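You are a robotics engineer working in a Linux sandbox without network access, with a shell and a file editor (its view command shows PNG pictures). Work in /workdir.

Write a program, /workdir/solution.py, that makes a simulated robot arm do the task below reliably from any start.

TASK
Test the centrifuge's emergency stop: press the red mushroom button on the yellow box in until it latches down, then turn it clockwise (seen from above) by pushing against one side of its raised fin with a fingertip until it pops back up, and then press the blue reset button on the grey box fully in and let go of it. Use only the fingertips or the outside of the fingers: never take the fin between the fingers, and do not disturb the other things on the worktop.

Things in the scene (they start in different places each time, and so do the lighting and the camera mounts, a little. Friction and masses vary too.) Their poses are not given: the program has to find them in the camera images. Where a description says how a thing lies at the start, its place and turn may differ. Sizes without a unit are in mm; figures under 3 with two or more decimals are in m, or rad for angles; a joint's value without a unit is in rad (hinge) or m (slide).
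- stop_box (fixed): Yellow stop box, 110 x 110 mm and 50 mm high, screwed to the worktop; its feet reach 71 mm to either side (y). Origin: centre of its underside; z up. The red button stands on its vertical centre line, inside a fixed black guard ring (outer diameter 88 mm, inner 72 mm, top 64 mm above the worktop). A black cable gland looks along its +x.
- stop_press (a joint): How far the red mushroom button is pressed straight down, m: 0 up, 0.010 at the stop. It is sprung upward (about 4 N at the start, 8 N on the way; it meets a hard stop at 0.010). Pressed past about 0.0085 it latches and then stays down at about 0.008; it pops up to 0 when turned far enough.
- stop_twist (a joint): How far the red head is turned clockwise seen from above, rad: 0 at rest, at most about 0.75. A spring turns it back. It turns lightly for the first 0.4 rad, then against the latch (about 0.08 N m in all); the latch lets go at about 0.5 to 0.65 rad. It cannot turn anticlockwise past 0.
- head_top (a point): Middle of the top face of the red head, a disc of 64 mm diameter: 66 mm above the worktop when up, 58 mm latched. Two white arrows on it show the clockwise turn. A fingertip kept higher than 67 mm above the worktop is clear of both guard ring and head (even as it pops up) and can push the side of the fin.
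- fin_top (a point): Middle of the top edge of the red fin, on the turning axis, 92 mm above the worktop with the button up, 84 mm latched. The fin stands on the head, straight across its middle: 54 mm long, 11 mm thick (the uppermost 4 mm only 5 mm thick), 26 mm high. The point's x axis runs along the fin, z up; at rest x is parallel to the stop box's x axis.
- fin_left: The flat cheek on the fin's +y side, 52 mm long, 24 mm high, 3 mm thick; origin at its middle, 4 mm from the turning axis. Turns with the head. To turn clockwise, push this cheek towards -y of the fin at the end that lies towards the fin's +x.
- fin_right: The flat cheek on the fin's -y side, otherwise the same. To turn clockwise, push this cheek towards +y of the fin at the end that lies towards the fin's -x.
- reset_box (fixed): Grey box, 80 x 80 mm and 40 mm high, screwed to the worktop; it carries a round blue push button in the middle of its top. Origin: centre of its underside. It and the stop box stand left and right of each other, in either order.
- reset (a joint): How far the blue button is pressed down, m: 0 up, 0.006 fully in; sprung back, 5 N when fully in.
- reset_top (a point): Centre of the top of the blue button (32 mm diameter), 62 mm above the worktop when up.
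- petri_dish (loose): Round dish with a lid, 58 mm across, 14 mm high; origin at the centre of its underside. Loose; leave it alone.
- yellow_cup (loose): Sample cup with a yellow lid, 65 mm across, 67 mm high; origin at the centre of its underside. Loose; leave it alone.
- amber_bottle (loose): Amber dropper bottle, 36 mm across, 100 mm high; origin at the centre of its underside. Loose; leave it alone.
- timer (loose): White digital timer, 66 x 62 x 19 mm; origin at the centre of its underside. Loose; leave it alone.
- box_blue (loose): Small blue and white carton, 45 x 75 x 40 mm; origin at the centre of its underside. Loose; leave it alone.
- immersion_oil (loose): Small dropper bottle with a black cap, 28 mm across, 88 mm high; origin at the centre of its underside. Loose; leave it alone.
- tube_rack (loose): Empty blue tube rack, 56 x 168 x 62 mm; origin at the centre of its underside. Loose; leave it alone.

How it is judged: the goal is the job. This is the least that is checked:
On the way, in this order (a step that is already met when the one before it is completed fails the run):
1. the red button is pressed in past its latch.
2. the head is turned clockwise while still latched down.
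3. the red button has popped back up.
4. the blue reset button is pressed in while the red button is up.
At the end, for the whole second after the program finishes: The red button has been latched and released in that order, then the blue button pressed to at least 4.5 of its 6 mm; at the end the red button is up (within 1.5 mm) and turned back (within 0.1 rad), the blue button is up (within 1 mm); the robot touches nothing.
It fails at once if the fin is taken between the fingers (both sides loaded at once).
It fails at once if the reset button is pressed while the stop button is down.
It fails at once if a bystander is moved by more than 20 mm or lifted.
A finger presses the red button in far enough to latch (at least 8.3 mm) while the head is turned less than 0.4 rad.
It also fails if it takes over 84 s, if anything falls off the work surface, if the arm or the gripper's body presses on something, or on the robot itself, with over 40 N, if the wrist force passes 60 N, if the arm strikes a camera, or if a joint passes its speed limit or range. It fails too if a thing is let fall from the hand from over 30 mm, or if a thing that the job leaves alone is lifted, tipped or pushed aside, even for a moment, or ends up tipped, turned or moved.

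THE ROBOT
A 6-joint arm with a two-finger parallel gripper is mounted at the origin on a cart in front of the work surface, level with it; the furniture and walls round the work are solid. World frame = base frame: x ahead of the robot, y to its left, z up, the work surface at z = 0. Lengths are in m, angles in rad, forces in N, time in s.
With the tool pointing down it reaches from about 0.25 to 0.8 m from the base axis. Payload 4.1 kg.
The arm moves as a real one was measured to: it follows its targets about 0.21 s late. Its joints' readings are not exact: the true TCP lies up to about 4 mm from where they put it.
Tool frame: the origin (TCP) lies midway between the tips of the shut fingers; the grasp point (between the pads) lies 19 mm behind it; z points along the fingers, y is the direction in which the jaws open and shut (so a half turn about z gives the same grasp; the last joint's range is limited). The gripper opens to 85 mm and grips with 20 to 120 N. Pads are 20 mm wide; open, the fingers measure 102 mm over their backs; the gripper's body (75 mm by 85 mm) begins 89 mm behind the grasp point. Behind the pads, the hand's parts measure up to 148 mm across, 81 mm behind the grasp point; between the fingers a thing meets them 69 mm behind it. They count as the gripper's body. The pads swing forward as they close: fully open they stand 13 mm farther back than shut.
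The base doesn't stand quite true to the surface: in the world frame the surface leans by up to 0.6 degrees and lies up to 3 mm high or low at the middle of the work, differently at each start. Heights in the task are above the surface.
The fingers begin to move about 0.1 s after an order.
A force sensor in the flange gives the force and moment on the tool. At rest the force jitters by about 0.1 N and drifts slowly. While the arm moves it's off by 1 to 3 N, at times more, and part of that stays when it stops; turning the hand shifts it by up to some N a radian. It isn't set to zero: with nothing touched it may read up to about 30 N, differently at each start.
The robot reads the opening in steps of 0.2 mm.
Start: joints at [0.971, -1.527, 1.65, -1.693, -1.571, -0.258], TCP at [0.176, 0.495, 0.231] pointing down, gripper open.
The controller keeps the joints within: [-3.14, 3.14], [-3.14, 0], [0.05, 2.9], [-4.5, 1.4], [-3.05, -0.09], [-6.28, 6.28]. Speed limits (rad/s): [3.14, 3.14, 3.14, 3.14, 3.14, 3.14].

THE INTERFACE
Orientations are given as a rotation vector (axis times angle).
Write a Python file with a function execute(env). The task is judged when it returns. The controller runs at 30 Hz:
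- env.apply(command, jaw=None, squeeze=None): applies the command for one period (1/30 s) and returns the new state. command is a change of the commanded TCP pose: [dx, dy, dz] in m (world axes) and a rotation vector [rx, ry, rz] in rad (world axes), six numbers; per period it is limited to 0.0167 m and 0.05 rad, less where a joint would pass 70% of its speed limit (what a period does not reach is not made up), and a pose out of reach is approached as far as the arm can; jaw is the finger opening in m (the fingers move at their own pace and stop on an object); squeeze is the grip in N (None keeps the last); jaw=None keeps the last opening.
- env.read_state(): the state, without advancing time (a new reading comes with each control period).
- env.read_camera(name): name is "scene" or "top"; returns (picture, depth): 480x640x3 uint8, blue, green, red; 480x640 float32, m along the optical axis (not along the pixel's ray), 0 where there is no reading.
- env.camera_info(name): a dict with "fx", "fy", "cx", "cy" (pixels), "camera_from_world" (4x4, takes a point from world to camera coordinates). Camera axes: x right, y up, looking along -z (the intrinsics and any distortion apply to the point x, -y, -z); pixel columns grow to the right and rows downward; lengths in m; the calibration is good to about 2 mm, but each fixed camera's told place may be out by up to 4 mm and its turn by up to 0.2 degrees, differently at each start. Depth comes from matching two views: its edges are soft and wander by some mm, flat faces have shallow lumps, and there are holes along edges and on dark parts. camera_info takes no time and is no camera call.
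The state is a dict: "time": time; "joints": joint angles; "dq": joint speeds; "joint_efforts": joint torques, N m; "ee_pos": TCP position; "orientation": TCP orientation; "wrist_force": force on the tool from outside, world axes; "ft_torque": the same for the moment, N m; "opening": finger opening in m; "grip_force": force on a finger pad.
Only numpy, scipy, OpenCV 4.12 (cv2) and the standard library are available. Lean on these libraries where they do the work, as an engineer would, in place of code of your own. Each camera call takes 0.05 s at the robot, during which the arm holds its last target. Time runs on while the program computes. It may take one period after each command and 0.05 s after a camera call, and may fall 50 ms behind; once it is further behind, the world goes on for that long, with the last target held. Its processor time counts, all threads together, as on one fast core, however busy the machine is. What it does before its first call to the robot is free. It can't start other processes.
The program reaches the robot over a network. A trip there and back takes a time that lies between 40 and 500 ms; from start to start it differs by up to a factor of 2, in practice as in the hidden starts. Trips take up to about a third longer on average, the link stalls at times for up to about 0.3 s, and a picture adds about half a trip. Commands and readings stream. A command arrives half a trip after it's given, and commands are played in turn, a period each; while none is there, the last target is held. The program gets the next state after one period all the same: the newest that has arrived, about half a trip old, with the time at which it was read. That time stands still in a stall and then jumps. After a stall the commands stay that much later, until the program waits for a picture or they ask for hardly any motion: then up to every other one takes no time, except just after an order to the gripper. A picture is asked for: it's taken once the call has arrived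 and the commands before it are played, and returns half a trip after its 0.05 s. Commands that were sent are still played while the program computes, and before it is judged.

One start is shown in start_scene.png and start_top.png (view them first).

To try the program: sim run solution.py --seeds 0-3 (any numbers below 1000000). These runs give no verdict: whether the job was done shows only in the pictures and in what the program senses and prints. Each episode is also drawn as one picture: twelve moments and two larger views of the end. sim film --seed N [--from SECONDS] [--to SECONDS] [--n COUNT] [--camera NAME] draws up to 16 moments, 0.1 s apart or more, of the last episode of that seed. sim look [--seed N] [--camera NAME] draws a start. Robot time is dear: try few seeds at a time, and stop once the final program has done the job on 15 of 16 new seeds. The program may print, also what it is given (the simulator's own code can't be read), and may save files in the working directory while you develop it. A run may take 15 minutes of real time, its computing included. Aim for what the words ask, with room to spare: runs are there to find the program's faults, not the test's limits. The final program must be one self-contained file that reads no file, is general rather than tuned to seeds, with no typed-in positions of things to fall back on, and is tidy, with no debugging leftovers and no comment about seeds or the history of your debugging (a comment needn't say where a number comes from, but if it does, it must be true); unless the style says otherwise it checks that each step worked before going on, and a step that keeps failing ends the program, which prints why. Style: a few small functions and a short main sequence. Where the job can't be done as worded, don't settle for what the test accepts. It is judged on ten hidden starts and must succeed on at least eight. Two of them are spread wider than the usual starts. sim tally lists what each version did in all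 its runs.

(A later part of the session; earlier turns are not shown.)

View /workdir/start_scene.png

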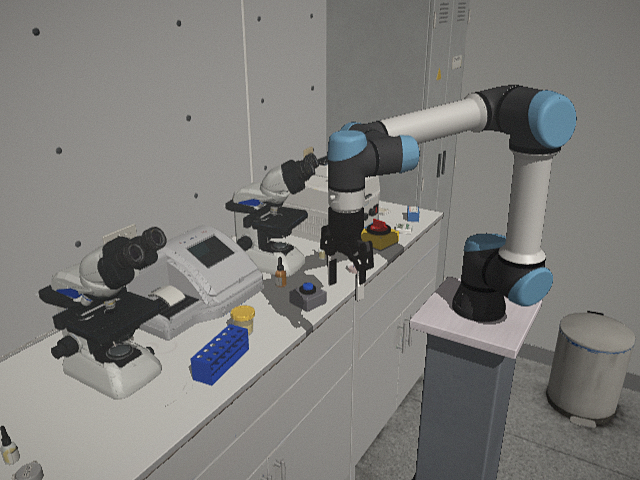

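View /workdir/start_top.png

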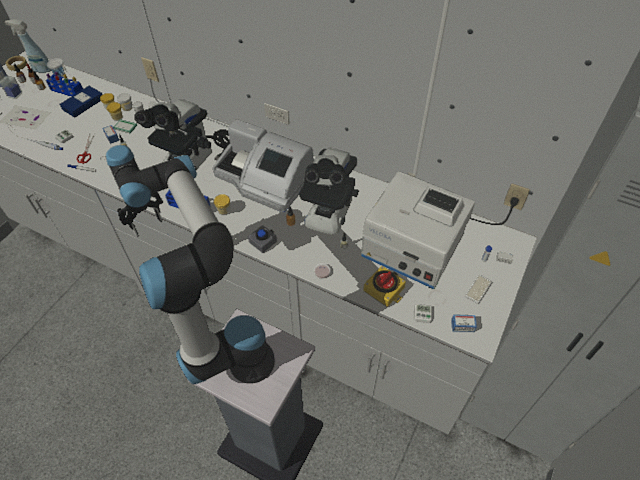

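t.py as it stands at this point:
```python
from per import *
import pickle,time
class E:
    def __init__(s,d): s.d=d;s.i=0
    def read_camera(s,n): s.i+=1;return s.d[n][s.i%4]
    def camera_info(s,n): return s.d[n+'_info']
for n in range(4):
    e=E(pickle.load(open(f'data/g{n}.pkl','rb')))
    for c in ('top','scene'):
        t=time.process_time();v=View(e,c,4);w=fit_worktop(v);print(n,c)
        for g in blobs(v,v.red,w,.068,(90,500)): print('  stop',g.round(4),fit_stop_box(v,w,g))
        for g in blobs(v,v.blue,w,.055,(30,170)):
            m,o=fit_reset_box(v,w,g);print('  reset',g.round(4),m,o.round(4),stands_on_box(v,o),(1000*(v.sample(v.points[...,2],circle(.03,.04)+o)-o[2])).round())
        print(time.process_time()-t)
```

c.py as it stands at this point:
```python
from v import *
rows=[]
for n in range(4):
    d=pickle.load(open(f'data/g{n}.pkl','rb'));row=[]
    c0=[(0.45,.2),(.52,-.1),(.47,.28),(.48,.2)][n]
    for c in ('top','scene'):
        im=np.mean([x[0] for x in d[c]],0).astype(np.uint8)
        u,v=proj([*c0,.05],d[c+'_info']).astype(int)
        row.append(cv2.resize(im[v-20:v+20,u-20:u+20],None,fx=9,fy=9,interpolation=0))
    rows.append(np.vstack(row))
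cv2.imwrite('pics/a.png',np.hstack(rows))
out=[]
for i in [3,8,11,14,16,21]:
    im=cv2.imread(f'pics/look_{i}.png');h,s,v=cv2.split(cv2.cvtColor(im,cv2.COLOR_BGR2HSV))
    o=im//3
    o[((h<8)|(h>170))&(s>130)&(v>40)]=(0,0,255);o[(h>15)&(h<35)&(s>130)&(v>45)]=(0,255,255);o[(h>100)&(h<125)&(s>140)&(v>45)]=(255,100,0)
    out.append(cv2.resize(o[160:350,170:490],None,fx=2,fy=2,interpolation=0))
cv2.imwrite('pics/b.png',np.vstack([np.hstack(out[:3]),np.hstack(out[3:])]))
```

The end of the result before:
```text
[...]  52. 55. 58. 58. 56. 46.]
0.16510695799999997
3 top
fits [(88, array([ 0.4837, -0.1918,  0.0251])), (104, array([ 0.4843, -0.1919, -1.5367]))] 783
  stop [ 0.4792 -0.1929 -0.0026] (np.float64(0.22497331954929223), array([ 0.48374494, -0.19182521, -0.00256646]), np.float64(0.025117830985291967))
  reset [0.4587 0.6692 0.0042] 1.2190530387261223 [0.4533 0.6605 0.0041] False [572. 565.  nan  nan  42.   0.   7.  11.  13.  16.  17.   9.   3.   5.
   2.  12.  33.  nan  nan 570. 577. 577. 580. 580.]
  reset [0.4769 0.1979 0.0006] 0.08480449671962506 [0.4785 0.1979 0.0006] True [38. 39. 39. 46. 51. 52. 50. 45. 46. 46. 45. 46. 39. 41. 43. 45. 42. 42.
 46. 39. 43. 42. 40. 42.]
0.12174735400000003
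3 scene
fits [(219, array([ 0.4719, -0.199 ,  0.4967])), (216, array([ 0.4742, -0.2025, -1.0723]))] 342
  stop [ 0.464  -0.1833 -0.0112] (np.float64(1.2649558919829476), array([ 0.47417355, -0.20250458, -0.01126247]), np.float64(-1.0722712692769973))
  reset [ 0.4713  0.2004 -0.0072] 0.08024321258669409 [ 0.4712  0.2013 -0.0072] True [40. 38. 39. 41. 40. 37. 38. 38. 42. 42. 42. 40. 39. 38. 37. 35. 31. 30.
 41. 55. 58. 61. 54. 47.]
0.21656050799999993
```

```bash
cd /workdir; cat >> t.py <<'E'
ims=[]
for n,c in [(0,'top'),(1,'top'),(2,'top'),(3,'top'),(1,'scene')]:
    v=View(E(pickle.load(open(f'data/g{n}.pkl','rb'))),c,4);w=fit_worktop(v)
    m,o,yaw=fit_stop_box(v,w,next(blobs(v,v.red,w,.068,(90,500))))
    u0,v0=v.project(o+.04*UP).astype(int)-24
    col=[]
    for src in (v.picture,(v.red[...,None]*np.array([0,0,200])+v.yellow[...,None]*np.array([0,200,200])).astype(np.uint8)):
        im=cv2.resize(src[v0:v0+48,u0:u0+48],None,fx=8,fy=8,interpolation=0)
        for s in (block(0.055, 0.055, 0, 0.050), block(0.012, 0.071, 0, 0.004), cylinder(0.044, 0.050, 0.064),cylinder(0.032, 0.060, 0.066), block(0.027, 0.004, 0.066, FIN_TOP)):
            p=((v.project(yawed(yaw).apply(s)+o)-[u0,v0]+.5)*8).astype(np.int32)
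            cv2.polylines(im,[cv2.convexHull(p)],True,(255,128,0),1)
        col.append(im)
    ims.append(np.vstack(col))
cv2.imwrite('pics/a.png',np.hstack(ims))
E
python3 t.py >/dev/null
```

View /workdir/pics/a.png

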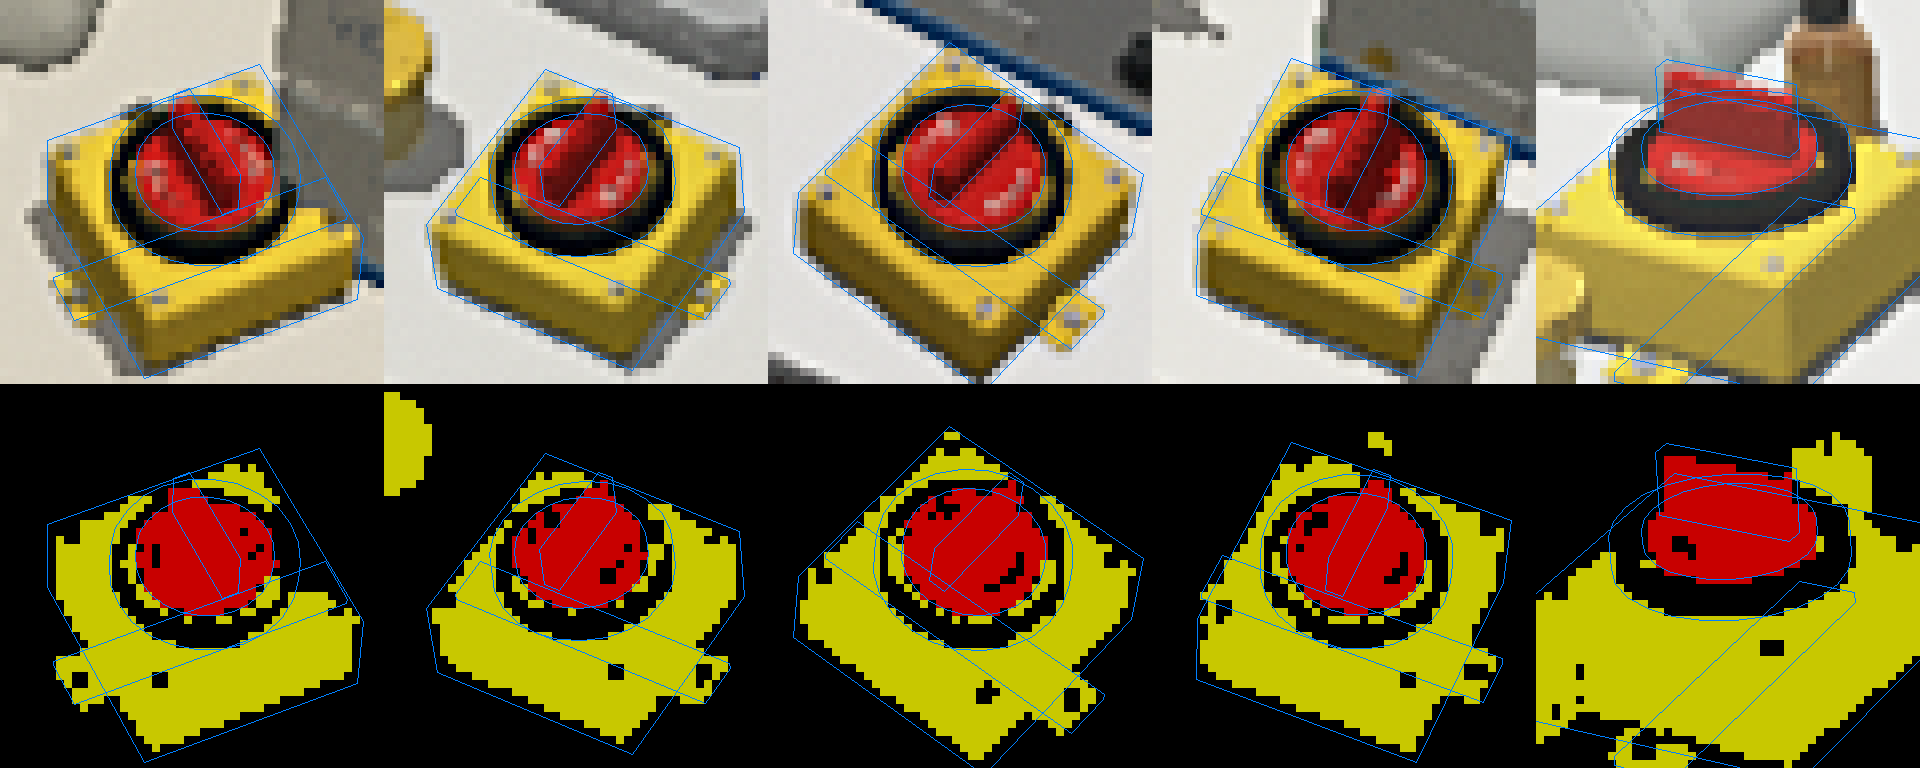

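```bash
cd /workdir; cat > solution.py <<'E'
"""Test the emergency stop: latch the red button, twist it free, press the blue reset button.

The top camera finds both boxes; touching the fin then removes the camera's and the arm's error.
All work is done with the shut fingertips, the hand leaning back from the instruments behind the boxes.
"""
import cv2
import numpy as np
from scipy.optimize import least_squares
from scipy.spatial import ConvexHull
from scipy.spatial.transform import Rotation
from scipy.special import expit

AHEAD, LEFT, UP = np.eye(3)
RATE = 30
TRIES = 3

# Sizes of the things, m; heights are above the worktop.
FIN_TOP, FIN_HALF_LENGTH, FIN_HALF_THICKNESS = 0.092, 0.027, 0.0055
STOP_STROKE = 0.010
RESET_TOP, RESET_STROKE = 0.062, 0.006
TIP_HALF_SIZE = (0.010, 0.0085)

LEAN = 0.26            # rad by which the hand leans back towards the robot
TRAVEL_HEIGHT = 0.16   # clears the loose things
FEEL_HEIGHT = 0.076    # lowest corner of the fingertip while it feels for the fin
TWIST_HEIGHT = 0.071   # the same while it turns the latched head


class Failure(Exception):
    """A step did not work; the message says why."""


def yawed(angle):
    return Rotation.from_rotvec(angle * UP)


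def wrapped(angle, period):
    return (angle + period / 2) % period - period / 2


# ---------------------------------------------------------------- seeing

class View:
    """A few averaged frames of the top camera, as colour masks and world points."""

    def __init__(self, env, frames=4):
        pictures, depths = map(np.array, zip(*[env.read_camera("top") for _ in range(frames)]))
        self.info = info = env.camera_info("top")
        picture = pictures.mean(0, dtype=np.float32).astype(np.uint8)
        hue, saturation, value = cv2.split(cv2.cvtColor(picture, cv2.COLOR_BGR2HSV))
        vivid = (saturation > 130) & (value > 35)
        self.red = vivid & ((hue < 8) | (hue > 170))
        self.yellow = vivid & (hue > 15) & (hue < 35)
        self.blue = vivid & (hue > 100) & (hue < 125)

        readings = (depths > 0).sum(0)
        depth = np.where(readings > 0, depths.sum(0) / np.maximum(readings, 1), np.nan)
        row, col = np.indices(depth.shape)
        rays = np.dstack([(col - info["cx"]) / info["fx"], (info["cy"] - row) / info["fy"], -np.ones(depth.shape)])
        pose = np.linalg.inv(info["camera_from_world"])
        self.points = (rays * depth[..., None]) @ pose[:3, :3].T + pose[:3, 3]

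    def project(self, points):
        """Pixel (column, row) of world points."""
        info = self.info
        pose = np.asarray(info["camera_from_world"])
        x, y, z = (points @ pose[:3, :3].T + pose[:3, 3]).T
        return np.stack([info["cx"] - info["fx"] * x / z, info["cy"] + info["fy"] * y / z], -1)

    def pixels(self, point, half=0):
        """Whole pixels (column, row) where points appear, or of a square around one point."""
        square = np.mgrid[-half:half + 1, -half:half + 1].reshape(2, -1).T
        return (np.rint(self.project(point)).astype(int) + square).clip(0, np.array(self.red.shape[::-1]) - 1)

    def heights(self, points):
        """Height measured where the world points should appear."""
        col, row = self.pixels(points).T
        return self.points[row, col, 2]

    def cover(self, solid, pixels):
        """How far (0 to 1) the outline of a convex solid covers each pixel."""
        edges = ConvexHull(self.project(solid)).equations
        return expit(-(pixels @ edges[:, :2].T + edges[:, 2]).max(1) / 0.35)


def block(half_x, half_y, bottom, top):
    return np.array([[x, y, z] for z in (bottom, top) for x in (-half_x, half_x) for y in (-half_y, half_y)])


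def cylinder(radius, *heights):
    turns = np.linspace(0, 2 * np.pi, 24, endpoint=False)
    return np.array([[radius * np.cos(turn), radius * np.sin(turn), z] for z in heights for turn in turns])


def fit_worktop(view):
    """Return a function that gives the worktop's point at a place (x, y)."""
    points = view.points[::2, ::2].reshape(-1, 3)
    x, y, z = points.T
    x, y, z = points[(abs(z) < 0.02) & (x > 0.3) & (np.hypot(x, y) < 0.8)].T
    plane = least_squares(lambda p: p[0] * x + p[1] * y + p[2] - z, np.zeros(3), loss="cauchy", f_scale=0.002).x
    return lambda place: np.array([place[0], place[1], plane @ [place[0], place[1], 1.0]])


def patches(view, worktop, mask, height, areas):
    """Worktop points below the mask's patches that are within reach, about this high and this large (pixels)."""
    _, labels, stats, _ = cv2.connectedComponentsWithStats(mask.astype(np.uint8))
    for label, area in enumerate(stats[:, cv2.CC_STAT_AREA]):
        if label and areas[0] < area < areas[1]:
            points = view.points[labels == label]
            points = points[np.isfinite(points[:, 2])]
            if len(points):
                middle = np.median(points, 0)
                below = worktop(middle)
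                if abs(middle[2] - below[2] - height) < 0.02 and middle[0] > 0.2 and np.hypot(*middle[:2]) < 0.85:
                    yield below


def fit_stop_box(view, worktop, guess):
    """Fit the stop box's yellow and red outlines: (mismatch, origin, yaw of the fin)."""
    pixels = view.pixels(guess + 0.04 * UP, 26)
    seen = np.concatenate([mask[pixels[:, 1], pixels[:, 0]] for mask in (view.yellow, view.red)])
    solids = (block(0.053, 0.053, 0, 0.048), block(0.012, 0.071, 0, 0.004), cylinder(0.044, 0.050, 0.064),
              cylinder(0.036, 0.063), cylinder(0.032, 0.060, 0.066), block(FIN_HALF_LENGTH, 0.004, 0.066, 0.090))

    def mismatch(pose):
        box, feet, ring, gap, head, fin = (view.cover(yawed(pose[2]).apply(solid) + worktop(pose), pixels)
                                           for solid in solids)
        red = np.maximum(head, fin)
        yellow = np.maximum(np.maximum(box, feet) * (1 - ring), 0.5 * gap) * (1 - red)
        return np.concatenate([yellow, red]) - seen

    def ridge_height(yaw):
        ridge = np.linspace([-0.018, 0, 0.088], [0.018, 0, 0.088], 11)
        return np.nanmean(view.heights(yawed(yaw).apply(ridge) + origin))

    starts = [[guess[0], guess[1], yaw] for yaw in np.arange(0, np.pi, 0.15)]
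    start = min(starts, key=lambda pose: np.square(mismatch(pose)).sum())
    fit = least_squares(mismatch, start, x_scale=[0.004, 0.004, 0.1], ftol=1e-4, max_nfev=20)
    origin = worktop(fit.x)
    # The box is square, so the depth settles which of its two axes the fin follows.
    yaw = max(fit.x[2], fit.x[2] + np.pi / 2, key=ridge_height)
    print("ridge", ridge_height(fit.x[2]), ridge_height(fit.x[2] + np.pi / 2))  #DBG
    return 2 * fit.cost / seen.sum(), origin, wrapped(yaw, np.pi)


def fit_reset_box(view, worktop, guess):
    """Fit the blue button's outline and look for the box's top around it: (mismatch, origin)."""
    pixels = view.pixels(guess + RESET_TOP * UP, 8)
    seen = view.blue[pixels[:, 1], pixels[:, 0]]
    button = cylinder(0.016, RESET_TOP - 0.010, RESET_TOP)
    fit = least_squares(lambda place: view.cover(button + worktop(place), pixels) - seen, guess[:2],
                        x_scale=0.004, ftol=1e-4, max_nfev=20)
    origin = worktop(fit.x)
    lid = cylinder(0.030, 0.040) + origin
    on_box = np.mean(abs(view.heights(lid) - lid[:, 2]) < 0.018)
    return 2 * fit.cost / max(seen.sum(), 1) + 1 - on_box, origin


def survey(env):
    """Return the stop box's origin, the fin's yaw, the reset box's origin and the x of a free lane to travel on."""
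    for _ in range(TRIES):
        view = View(env)
        worktop = fit_worktop(view)
        stops = [fit_stop_box(view, worktop, p) for p in patches(view, worktop, view.red, 0.068, (80, 500))]
        resets = [fit_reset_box(view, worktop, p) for p in patches(view, worktop, view.blue, 0.055, (30, 170))]
        print(stops, resets)  #DBG
        stop, reset = (min(fits, key=lambda fit: fit[0], default=[np.inf]) for fits in (stops, resets))
        if stop[0] < 0.6 and reset[0] < 0.7:
            x, y, z = view.points.reshape(-1, 3).T
            tall = (z > TRAVEL_HEIGHT - 0.03) & (z < 0.5) & (x > 0.3) & (abs(y) < 0.5)
            lane = np.percentile(x[tall], 1) - 0.09 if tall.any() else stop[1][0]
            return stop[1], stop[2], reset[1], lane
    raise Failure(f"the camera does not show the {'reset' if stop[0] < 0.6 else 'stop'} box")


# ---------------------------------------------------------------- moving

class Arm:
    """Keeps the commanded pose and moves it, freely or until the wrist feels a force."""

    def __init__(self, env):
        self.env = env
        self.state = env.read_state()
        self.target = np.array(self.state["ee_pos"])
        self.hand = Rotation.from_rotvec(self.state["orientation"])
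        self.log = []  #DBG
        self.tag = ""  #DBG

    @property
    def position(self):
        return np.asarray(self.state["ee_pos"])

    @property
    def force(self):
        return np.asarray(self.state["wrist_force"])

    def step(self, target, hand=None):
        hand = self.hand if hand is None else hand
        command = np.concatenate([target - self.target, (hand * self.hand.inv()).as_rotvec()])
        self.state = self.env.apply(command, jaw=0.0, squeeze=60)
        self.target, self.hand = target, hand
        self.log.append((self.tag, self.target, self.state))  #DBG

    def settle(self):
        """Wait until the readings show the arm at rest on its target."""
        for _ in range(3 * RATE):
            self.step(self.target)
            if np.linalg.norm(self.position - self.target) < 0.0006 and np.abs(self.state["dq"]).max() < 0.012:
                return
        print("unsettled", self.tag, self.position - self.target)  #DBG
        if np.linalg.norm(self.position - self.target) > 0.004:
            raise Failure("the arm does not reach its target")

    def move(self, goal, hand=None, speed=0.1, settle=True):
        """Move in a straight line, starting and stopping smoothly."""
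        start, start_hand = self.target, self.hand
        turn = np.zeros(3) if hand is None else (hand * start_hand.inv()).as_rotvec()
        steps = int(RATE * max(1.5 * np.linalg.norm(goal - start) / speed, 1.5 * np.linalg.norm(turn), 0.3))
        for t in np.linspace(0, 1, steps + 1)[1:]:
            share = t * t * (3 - 2 * t)
            self.step(start + share * (goal - start), Rotation.from_rotvec(share * turn) * start_hand)
        if settle:
            self.settle()

    def mean_force(self, periods=6):
        forces = []
        for _ in range(periods):
            self.step(self.target)
            forces.append(self.force)
        return np.mean(forces, 0)

    def push(self, direction, distance, limit, lead=0.002):
        """Creep along a direction until resisted by `limit` N; return the place where that was felt, or None.

        The target never gets more than `lead` ahead of the last reading, which bounds the overshoot
        however late the readings are.
        """
        zero, start = self.mean_force(), self.position
        origin, done = self.target, 0.0
        for _ in range(15 * RATE):
            reached = (self.position - start) @ direction
            if (zero - self.force) @ direction > limit:
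                place = self.position
                self.step(origin + (reached - 0.0005) * direction)
                return place
            if reached > distance - 0.0005:
                return None
            done = max(done, min(done + 0.008 / RATE, reached + lead, distance))
            self.step(origin + done * direction)
        raise Failure("the arm does not advance")


def leaning(yaw=0.0):
    """The leaning hand, spun as little as possible to set the fingertip's sides square to this yaw."""
    down = Rotation.from_rotvec(np.pi * AHEAD)
    return Rotation.from_rotvec(-LEAN * LEFT) * yawed(wrapped(yaw, np.pi / 2)) * down


def tip_corners(hand):
    """The fingertip's four corners relative to the TCP."""
    return hand.apply(block(*TIP_HALF_SIZE, 0, 0)[:4])


def tip_reach(hand, direction, engaged=0.0):
    """How far the fingertip's last `engaged` m stand out from the TCP in a direction."""
    return (hand.apply(block(*TIP_HALF_SIZE, -engaged, 0)) @ direction).max()


def travel(arm, lane, goal, hand):
    """Go to a goal by way of the free lane, above the loose things."""
    for place, speed in ((arm.target, 0.15), (goal, 0.3)):
        arm.move(np.array([min(place[0], lane), place[1], TRAVEL_HEIGHT]), hand if speed > 0.2 else None, speed, False)
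    arm.move(goal, speed=0.12)


# ---------------------------------------------------------------- the job

def feel_fin(arm, origin, yaw, lane):
    """Touch one cheek and the near end of the fin; return the stop box's origin in the arm's own readings.

    The cheek is touched where that would turn the head anticlockwise, so the head stays put.
    """
    along, across = yawed(yaw).apply([AHEAD, LEFT])
    hand = leaning(yaw)
    level = (FEEL_HEIGHT + tip_reach(hand, -UP)) * UP
    gap = 0.013

    cheek = FIN_HALF_THICKNESS + tip_reach(hand, -across, 0.008)
    start = origin + level - 0.016 * along + (cheek + gap) * across
    arm.tag = "travel"  #DBG
    travel(arm, lane, start + 0.035 * UP, hand)
    arm.move(start, speed=0.05)
    arm.tag = "cheek"  #DBG
    touch = arm.push(-across, 2 * gap, 5)
    if touch is None:
        raise Failure("the fin's cheek is not where the camera shows it")
    origin = origin + ((touch - origin) @ across - cheek) * across

    end = FIN_HALF_LENGTH + tip_reach(hand, along, 0.008)
    start = origin + level - (end + gap) * along
    arm.tag = "round"  #DBG
    arm.move(arm.target + 0.004 * across, settle=False)
    arm.move(start + (cheek + 0.004) * across, settle=False)
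    arm.move(start)
    arm.tag = "end"  #DBG
    touch = arm.push(along, 2 * gap, 5)
    if touch is None:
        raise Failure("the fin's end is not where the camera shows it")
    arm.tag = "away"  #DBG
    arm.move(arm.target - 0.005 * along, settle=False)
    arm.move(arm.target + 0.035 * UP, settle=False)
    return origin + ((touch - origin) @ along + end) * along


def pressing_pose(point):
    """Where the TCP is when the lowest edge of the leaning fingertip rests on a point."""
    return point + leaning().apply([TIP_HALF_SIZE[0], 0, 0])


def latch(arm, origin, yaw):
    top = pressing_pose(origin + FIN_TOP * UP + yawed(yaw).apply(-0.004 * AHEAD))
    arm.move(top + 0.02 * UP, leaning(), settle=False)
    arm.move(top + 0.008 * UP)
    arm.tag = "press"  #DBG
    bottom = arm.push(-UP, 0.028, 15)
    if bottom is None:
        raise Failure("no button")
    arm.tag = "lift"  #DBG
    arm.move(bottom + 0.005 * UP, speed=0.01)
    arm.mean_force()
    arm.move(bottom + 0.02 * UP, speed=0.05)
    return origin + (bottom[2] + STOP_STROKE - top[2]) * UP


def twist(arm, origin, yaw):
    hand = leaning(yaw - 0.8)
    level = (TWIST_HEIGHT + tip_reach(hand, -UP)) * UP

    def contact(turn):
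        along, across = yawed(yaw - turn).apply([AHEAD, LEFT])
        corner = max(tip_corners(hand) * [1, 1, 0], key=lambda c: c @ yawed(yaw - 0.3).apply(LEFT))
        return origin + level - 0.022 * along - FIN_HALF_THICKNESS * across - corner, across

    place, across = contact(0)
    start = place - 0.006 * across
    arm.tag = "totwist"  #DBG
    arm.move(np.array([*start[:2], arm.target[2]]), hand, settle=False)
    arm.move(start, speed=0.05)
    arm.tag = "twist"  #DBG
    arm.move(contact(0.15)[0], speed=0.02, settle=False)
    arm.move(contact(0.3)[0], speed=0.02)
    arm.tag = "twist2"  #DBG
    print("stop", arm.push(contact(0.55)[1], 0.018, 10) - contact(0.3)[0])
    arm.tag = "untwist"  #DBG
    arm.move(contact(0.4)[0], speed=0.012, settle=False)
    arm.move(start, speed=0.03, settle=False)
    arm.move(start + 0.035 * UP, settle=False)


def execute(env):
    arm = Arm(env)
    try:
        aside = yawed(0.4)
        arm.move(aside.apply(arm.target), aside * arm.hand, speed=0.3)
        seen, yaw, reset, lane = survey(env)
        print(seen, yaw, reset, lane, arm.state["time"])  #DBG
        arm.move(np.array([lane, 0.35, arm.target[2]]), leaning(), speed=0.35, settle=False)
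        stop = feel_fin(arm, seen, yaw, lane)
        stop = latch(arm, stop, yaw)
        print("offset", (stop - seen) * 1000)  #DBG
        twist(arm, stop, yaw)
        top = pressing_pose(stop + FIN_TOP * UP + yawed(yaw).apply(-0.004 * AHEAD))
        arm.move(top + 0.012 * UP, leaning(), settle=False)
        arm.move(top + 0.003 * UP)
        arm.tag = "check"  #DBG
        print(arm.push(-UP, 0.006, 12))
        arm.mean_force()
        arm.tag = "travel2"  #DBG
        arm.move(top + 0.015 * UP, settle=False)
        top = pressing_pose(reset + stop - seen + RESET_TOP * UP)
        travel(arm, lane, top + 0.006 * UP, leaning())
        arm.tag = "reset"  #DBG
        print(arm.push(-UP, 0.02, 12) - top)
        arm.tag = "done"  #DBG
        arm.move(top + 0.003 * UP, speed=0.02, settle=False)
        arm.move(top + 0.05 * UP)
    except Failure as failure:
        print("Stopped:", failure)
    finally:  #DBG
        import pickle  #DBG
        pickle.dump(arm.log, open(f"/workdir/data/log_{env.camera_info('top')['camera_from_world'][2][3]:.4f}.pkl", "wb"))  #DBG
        print("log", f"{env.camera_info('top')['camera_from_world'][2][3]:.4f}")  #DBG
E
cat > t2.py <<'E'
from solution import *
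import pickle,time
class E:
    def __init__(s,d): s.d=d;s.i=0
    def read_camera(s,n): s.i+=1;return s.d[n][s.i%4]
    def camera_info(s,n): return s.d[n+'_info']
np.set_printoptions(precision=4,suppress=True,legacy='1.25')
for n in range(4):
    t=time.process_time();print(survey(E(pickle.load(open(f'data/g{n}.pkl','rb')))),time.process_time()-t)
print(leaning().as_matrix(),pressing_pose(np.zeros(3)))
E
python3 t2.py; python3 -c "import matplotlib"
```

```text
ridge 0.07813627255262863 0.07140929707285588
[(0.17597447268987534, array([ 0.5378, -0.1076,  0.0001]), 0.9139355543581913)] [(1.576726595355989, array([0.4561, 0.4651, 0.0007])), (0.07291169407707776, array([0.4516, 0.1968, 0.0002]))]
(array([ 0.5378, -0.1076,  0.0001]), 0.9139355543581913, array([0.4516, 0.1968, 0.0002]), 0.4517981794361994) 0.12217643599999994
ridge 0.08175520573165652 0.07393817333581955
[(0.23425836197688574, array([0.4926, 0.2454, 0.0039]), -0.0010654634418021391)] [(0.08430738557116335, array([ 0.5213, -0.1094,  0.0018]))]
(array([0.4926, 0.2454, 0.0039]), -0.0010654634418021391, array([ 0.5213, -0.1094,  0.0018]), 0.45366518355175867) 0.1006305799999998
ridge 0.08093285020152004 0.06829014106919168
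[(0.17246273825955097, array([ 0.4587, -0.2603, -0.0019]), -0.2502652328810182)] [(1.4321730626001692, array([ 0.496 ,  0.4974, -0.0003])), (0.07340340464445427, array([ 0.4715,  0.2775, -0.0009]))]
(array([ 0.4587, -0.2603, -0.0019]), -0.2502652328810182, array([ 0.4715,  0.2775, -0.0009]), 0.44861999760812177) 0.11304629900000007
ridge 0.07517443734566708 0.06919671734169519
[(0.16939000689742506, array([ 0.4839, -0.1916, -0.0026]), 0.014568670399250472)] [(2.1759374774257254, array([0.4533, 0.6603, 0.0041])), (0.08480449672025725, array([0.4785, 0.1979, 0.0006]))]
(array([ 0.4839, -0.1916, -0.0026]), 0.014568670399250472, array([0.4785, 0.1979, 0.0006]), 0.4592918848837261) 0.10541048799999997
[[ 0.9664 -0.      0.2571]
 [ 0.     -1.     -0.    ]
 [ 0.2571  0.     -0.9664]] [0.0097 0.     0.0026]
Traceback (most recent call last):
  File "<string>", line 1, in <module>
    import matplotlib
ModuleNotFoundError: No module named 'matplotlib'
```

```bash
cd /workdir; sed -i 's/^AHEAD, LEFT, UP = np.eye(3)/np.set_printoptions(precision=4, suppress=True, legacy="1.25")  #DBG\n&/' solution.py; sim run solution.py --seeds 1; ls data pics | grep -v look
cat > pl.py <<'E'
import pickle,sys,numpy as np
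np.set_printoptions(precision=1,suppress=True,linewidth=200,formatter={'float':lambda x:f'{x:6.1f}'})
L=pickle.load(open(f'data/log_{sys.argv[1]}.pkl','rb'));k=int(sys.argv[2]);tags=sys.argv[3:]
last=None
for i,(tag,t,s) in enumerate(L):
    if tag!=last: print('==',tag,round(s['time'],2));last=tag;f0=s['wrist_force'];p0=s['ee_pos']
    if tag in tags and i%k==0: print(f"{s['time']:6.2f}",(t-p0)*1e3,(s['ee_pos']-p0)*1e3,s['wrist_force']-f0,round(s['opening']*1e3,1),round(s['grip_force']))
E
```

```text
seed 1: stopped at 33.52 s: the force at the wrist passed 60 N (33.52 s, 0.14 s of it while the program computed)
  peaks (forces smoothed over 0.04 s; joint_speed as a share of its limit): {'wrist_N': 61.77, 'joint_speed': 0.26}
  printed:
    ridge 0.08094692860305801 0.0725168589265012
    [(0.175382401374597, array([ 0.5377, -0.1076,  0.0003]), 0.9142659756040667)] [(0.07295053067811641, array([0.4514, 0.1966, 0.0006]))]
    [ 0.5377 -0.1076  0.0003] 0.9142659756040667 [0.4514 0.1966 0.0006] 0.4532845264518588 1.6167
    offset [ 5.8726 -6.8281 -0.3707]
seed 1 drawn, picture: /workdir/pics/film_5_1.png
1 run
data:
g0.pkl
g1.pkl
g2.pkl
g3.pkl

pics:
a.png
b.png
film_5_1.png
```

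View /workdir/pics/film_5_1.png

```bash
cd /workdir; sim film --help; sim film --seed 1 --from 28 --to 33.5 --n 12
```

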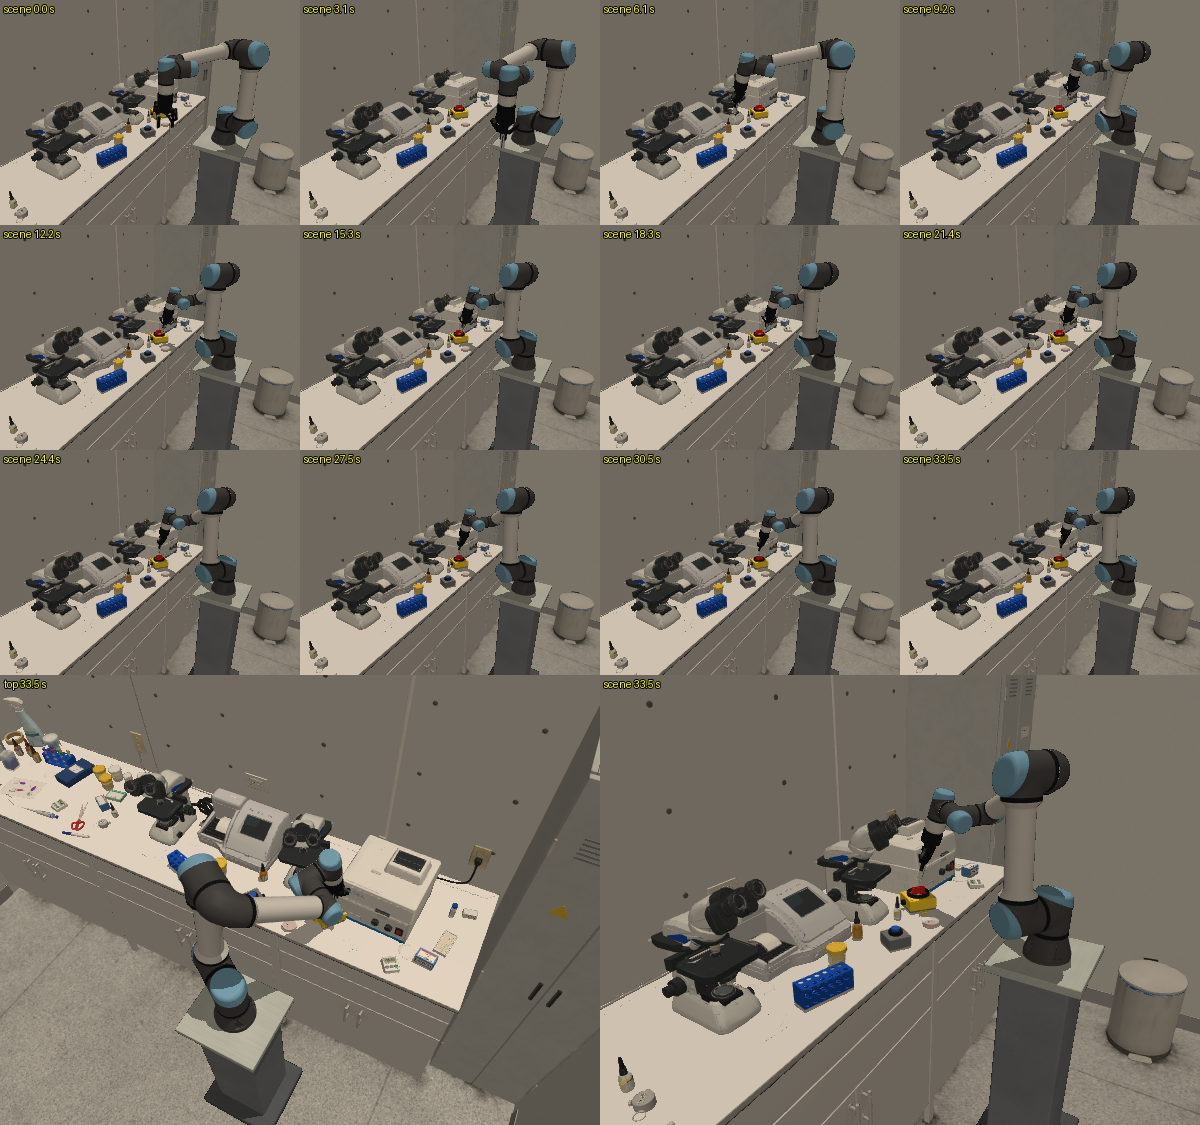

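```text
usage: sim film [-h] [--seed SEED] [--from START] [--to STOP] [--n N]
                [--camera CAMERA]

options:
  -h, --help       show this help message and exit
  --seed SEED
  --from START
  --to STOP
  --n N
  --camera CAMERA
picture: /workdir/pics/part_0_1.png
```

View /workdir/pics/part_0_1.png

```bash
cd /workdir; cat > c.py <<'E'
from solution import *
import pickle
class E:
    def __init__(s,d): s.d=d;s.i=0
    def read_camera(s,n): s.i+=1;return s.d[n][s.i%4]
    def camera_info(s,n): return s.d[n+'_info']
ims=[]
for n in range(4):
    v=View(E(pickle.load(open(f'data/g{n}.pkl','rb'))));P=v.points.reshape(-1,3);o=survey(E(pickle.load(open(f'data/g{n}.pkl','rb'))))[0]
    im=np.zeros((700,450,3),np.uint8)
    for p in P[(P[:,2]>.1)&(P[:,2]<.42)&(P[:,0]>.45)&(P[:,0]<.65)&(abs(P[:,1]+.1)<.35)]:
        cv2.circle(im,(int((p[0]-.45)*2000),int((.05-p[1])*2000)),1,cv2.applyColorMap(np.uint8([[(p[2]-.1)/.3*255]]),cv2.COLORMAP_JET)[0,0].tolist(),-1)
    cv2.circle(im,(int((o[0]-.45)*2000),int((.05-o[1])*2000)),64,(255,255,255))
    im[::100,::4]=255;im[::4,::100]=255
    ims.append(im)
cv2.imwrite('pics/a.png',np.hstack(ims))
E
python3 c.py >/dev/null
```

View /workdir/pics/a.png

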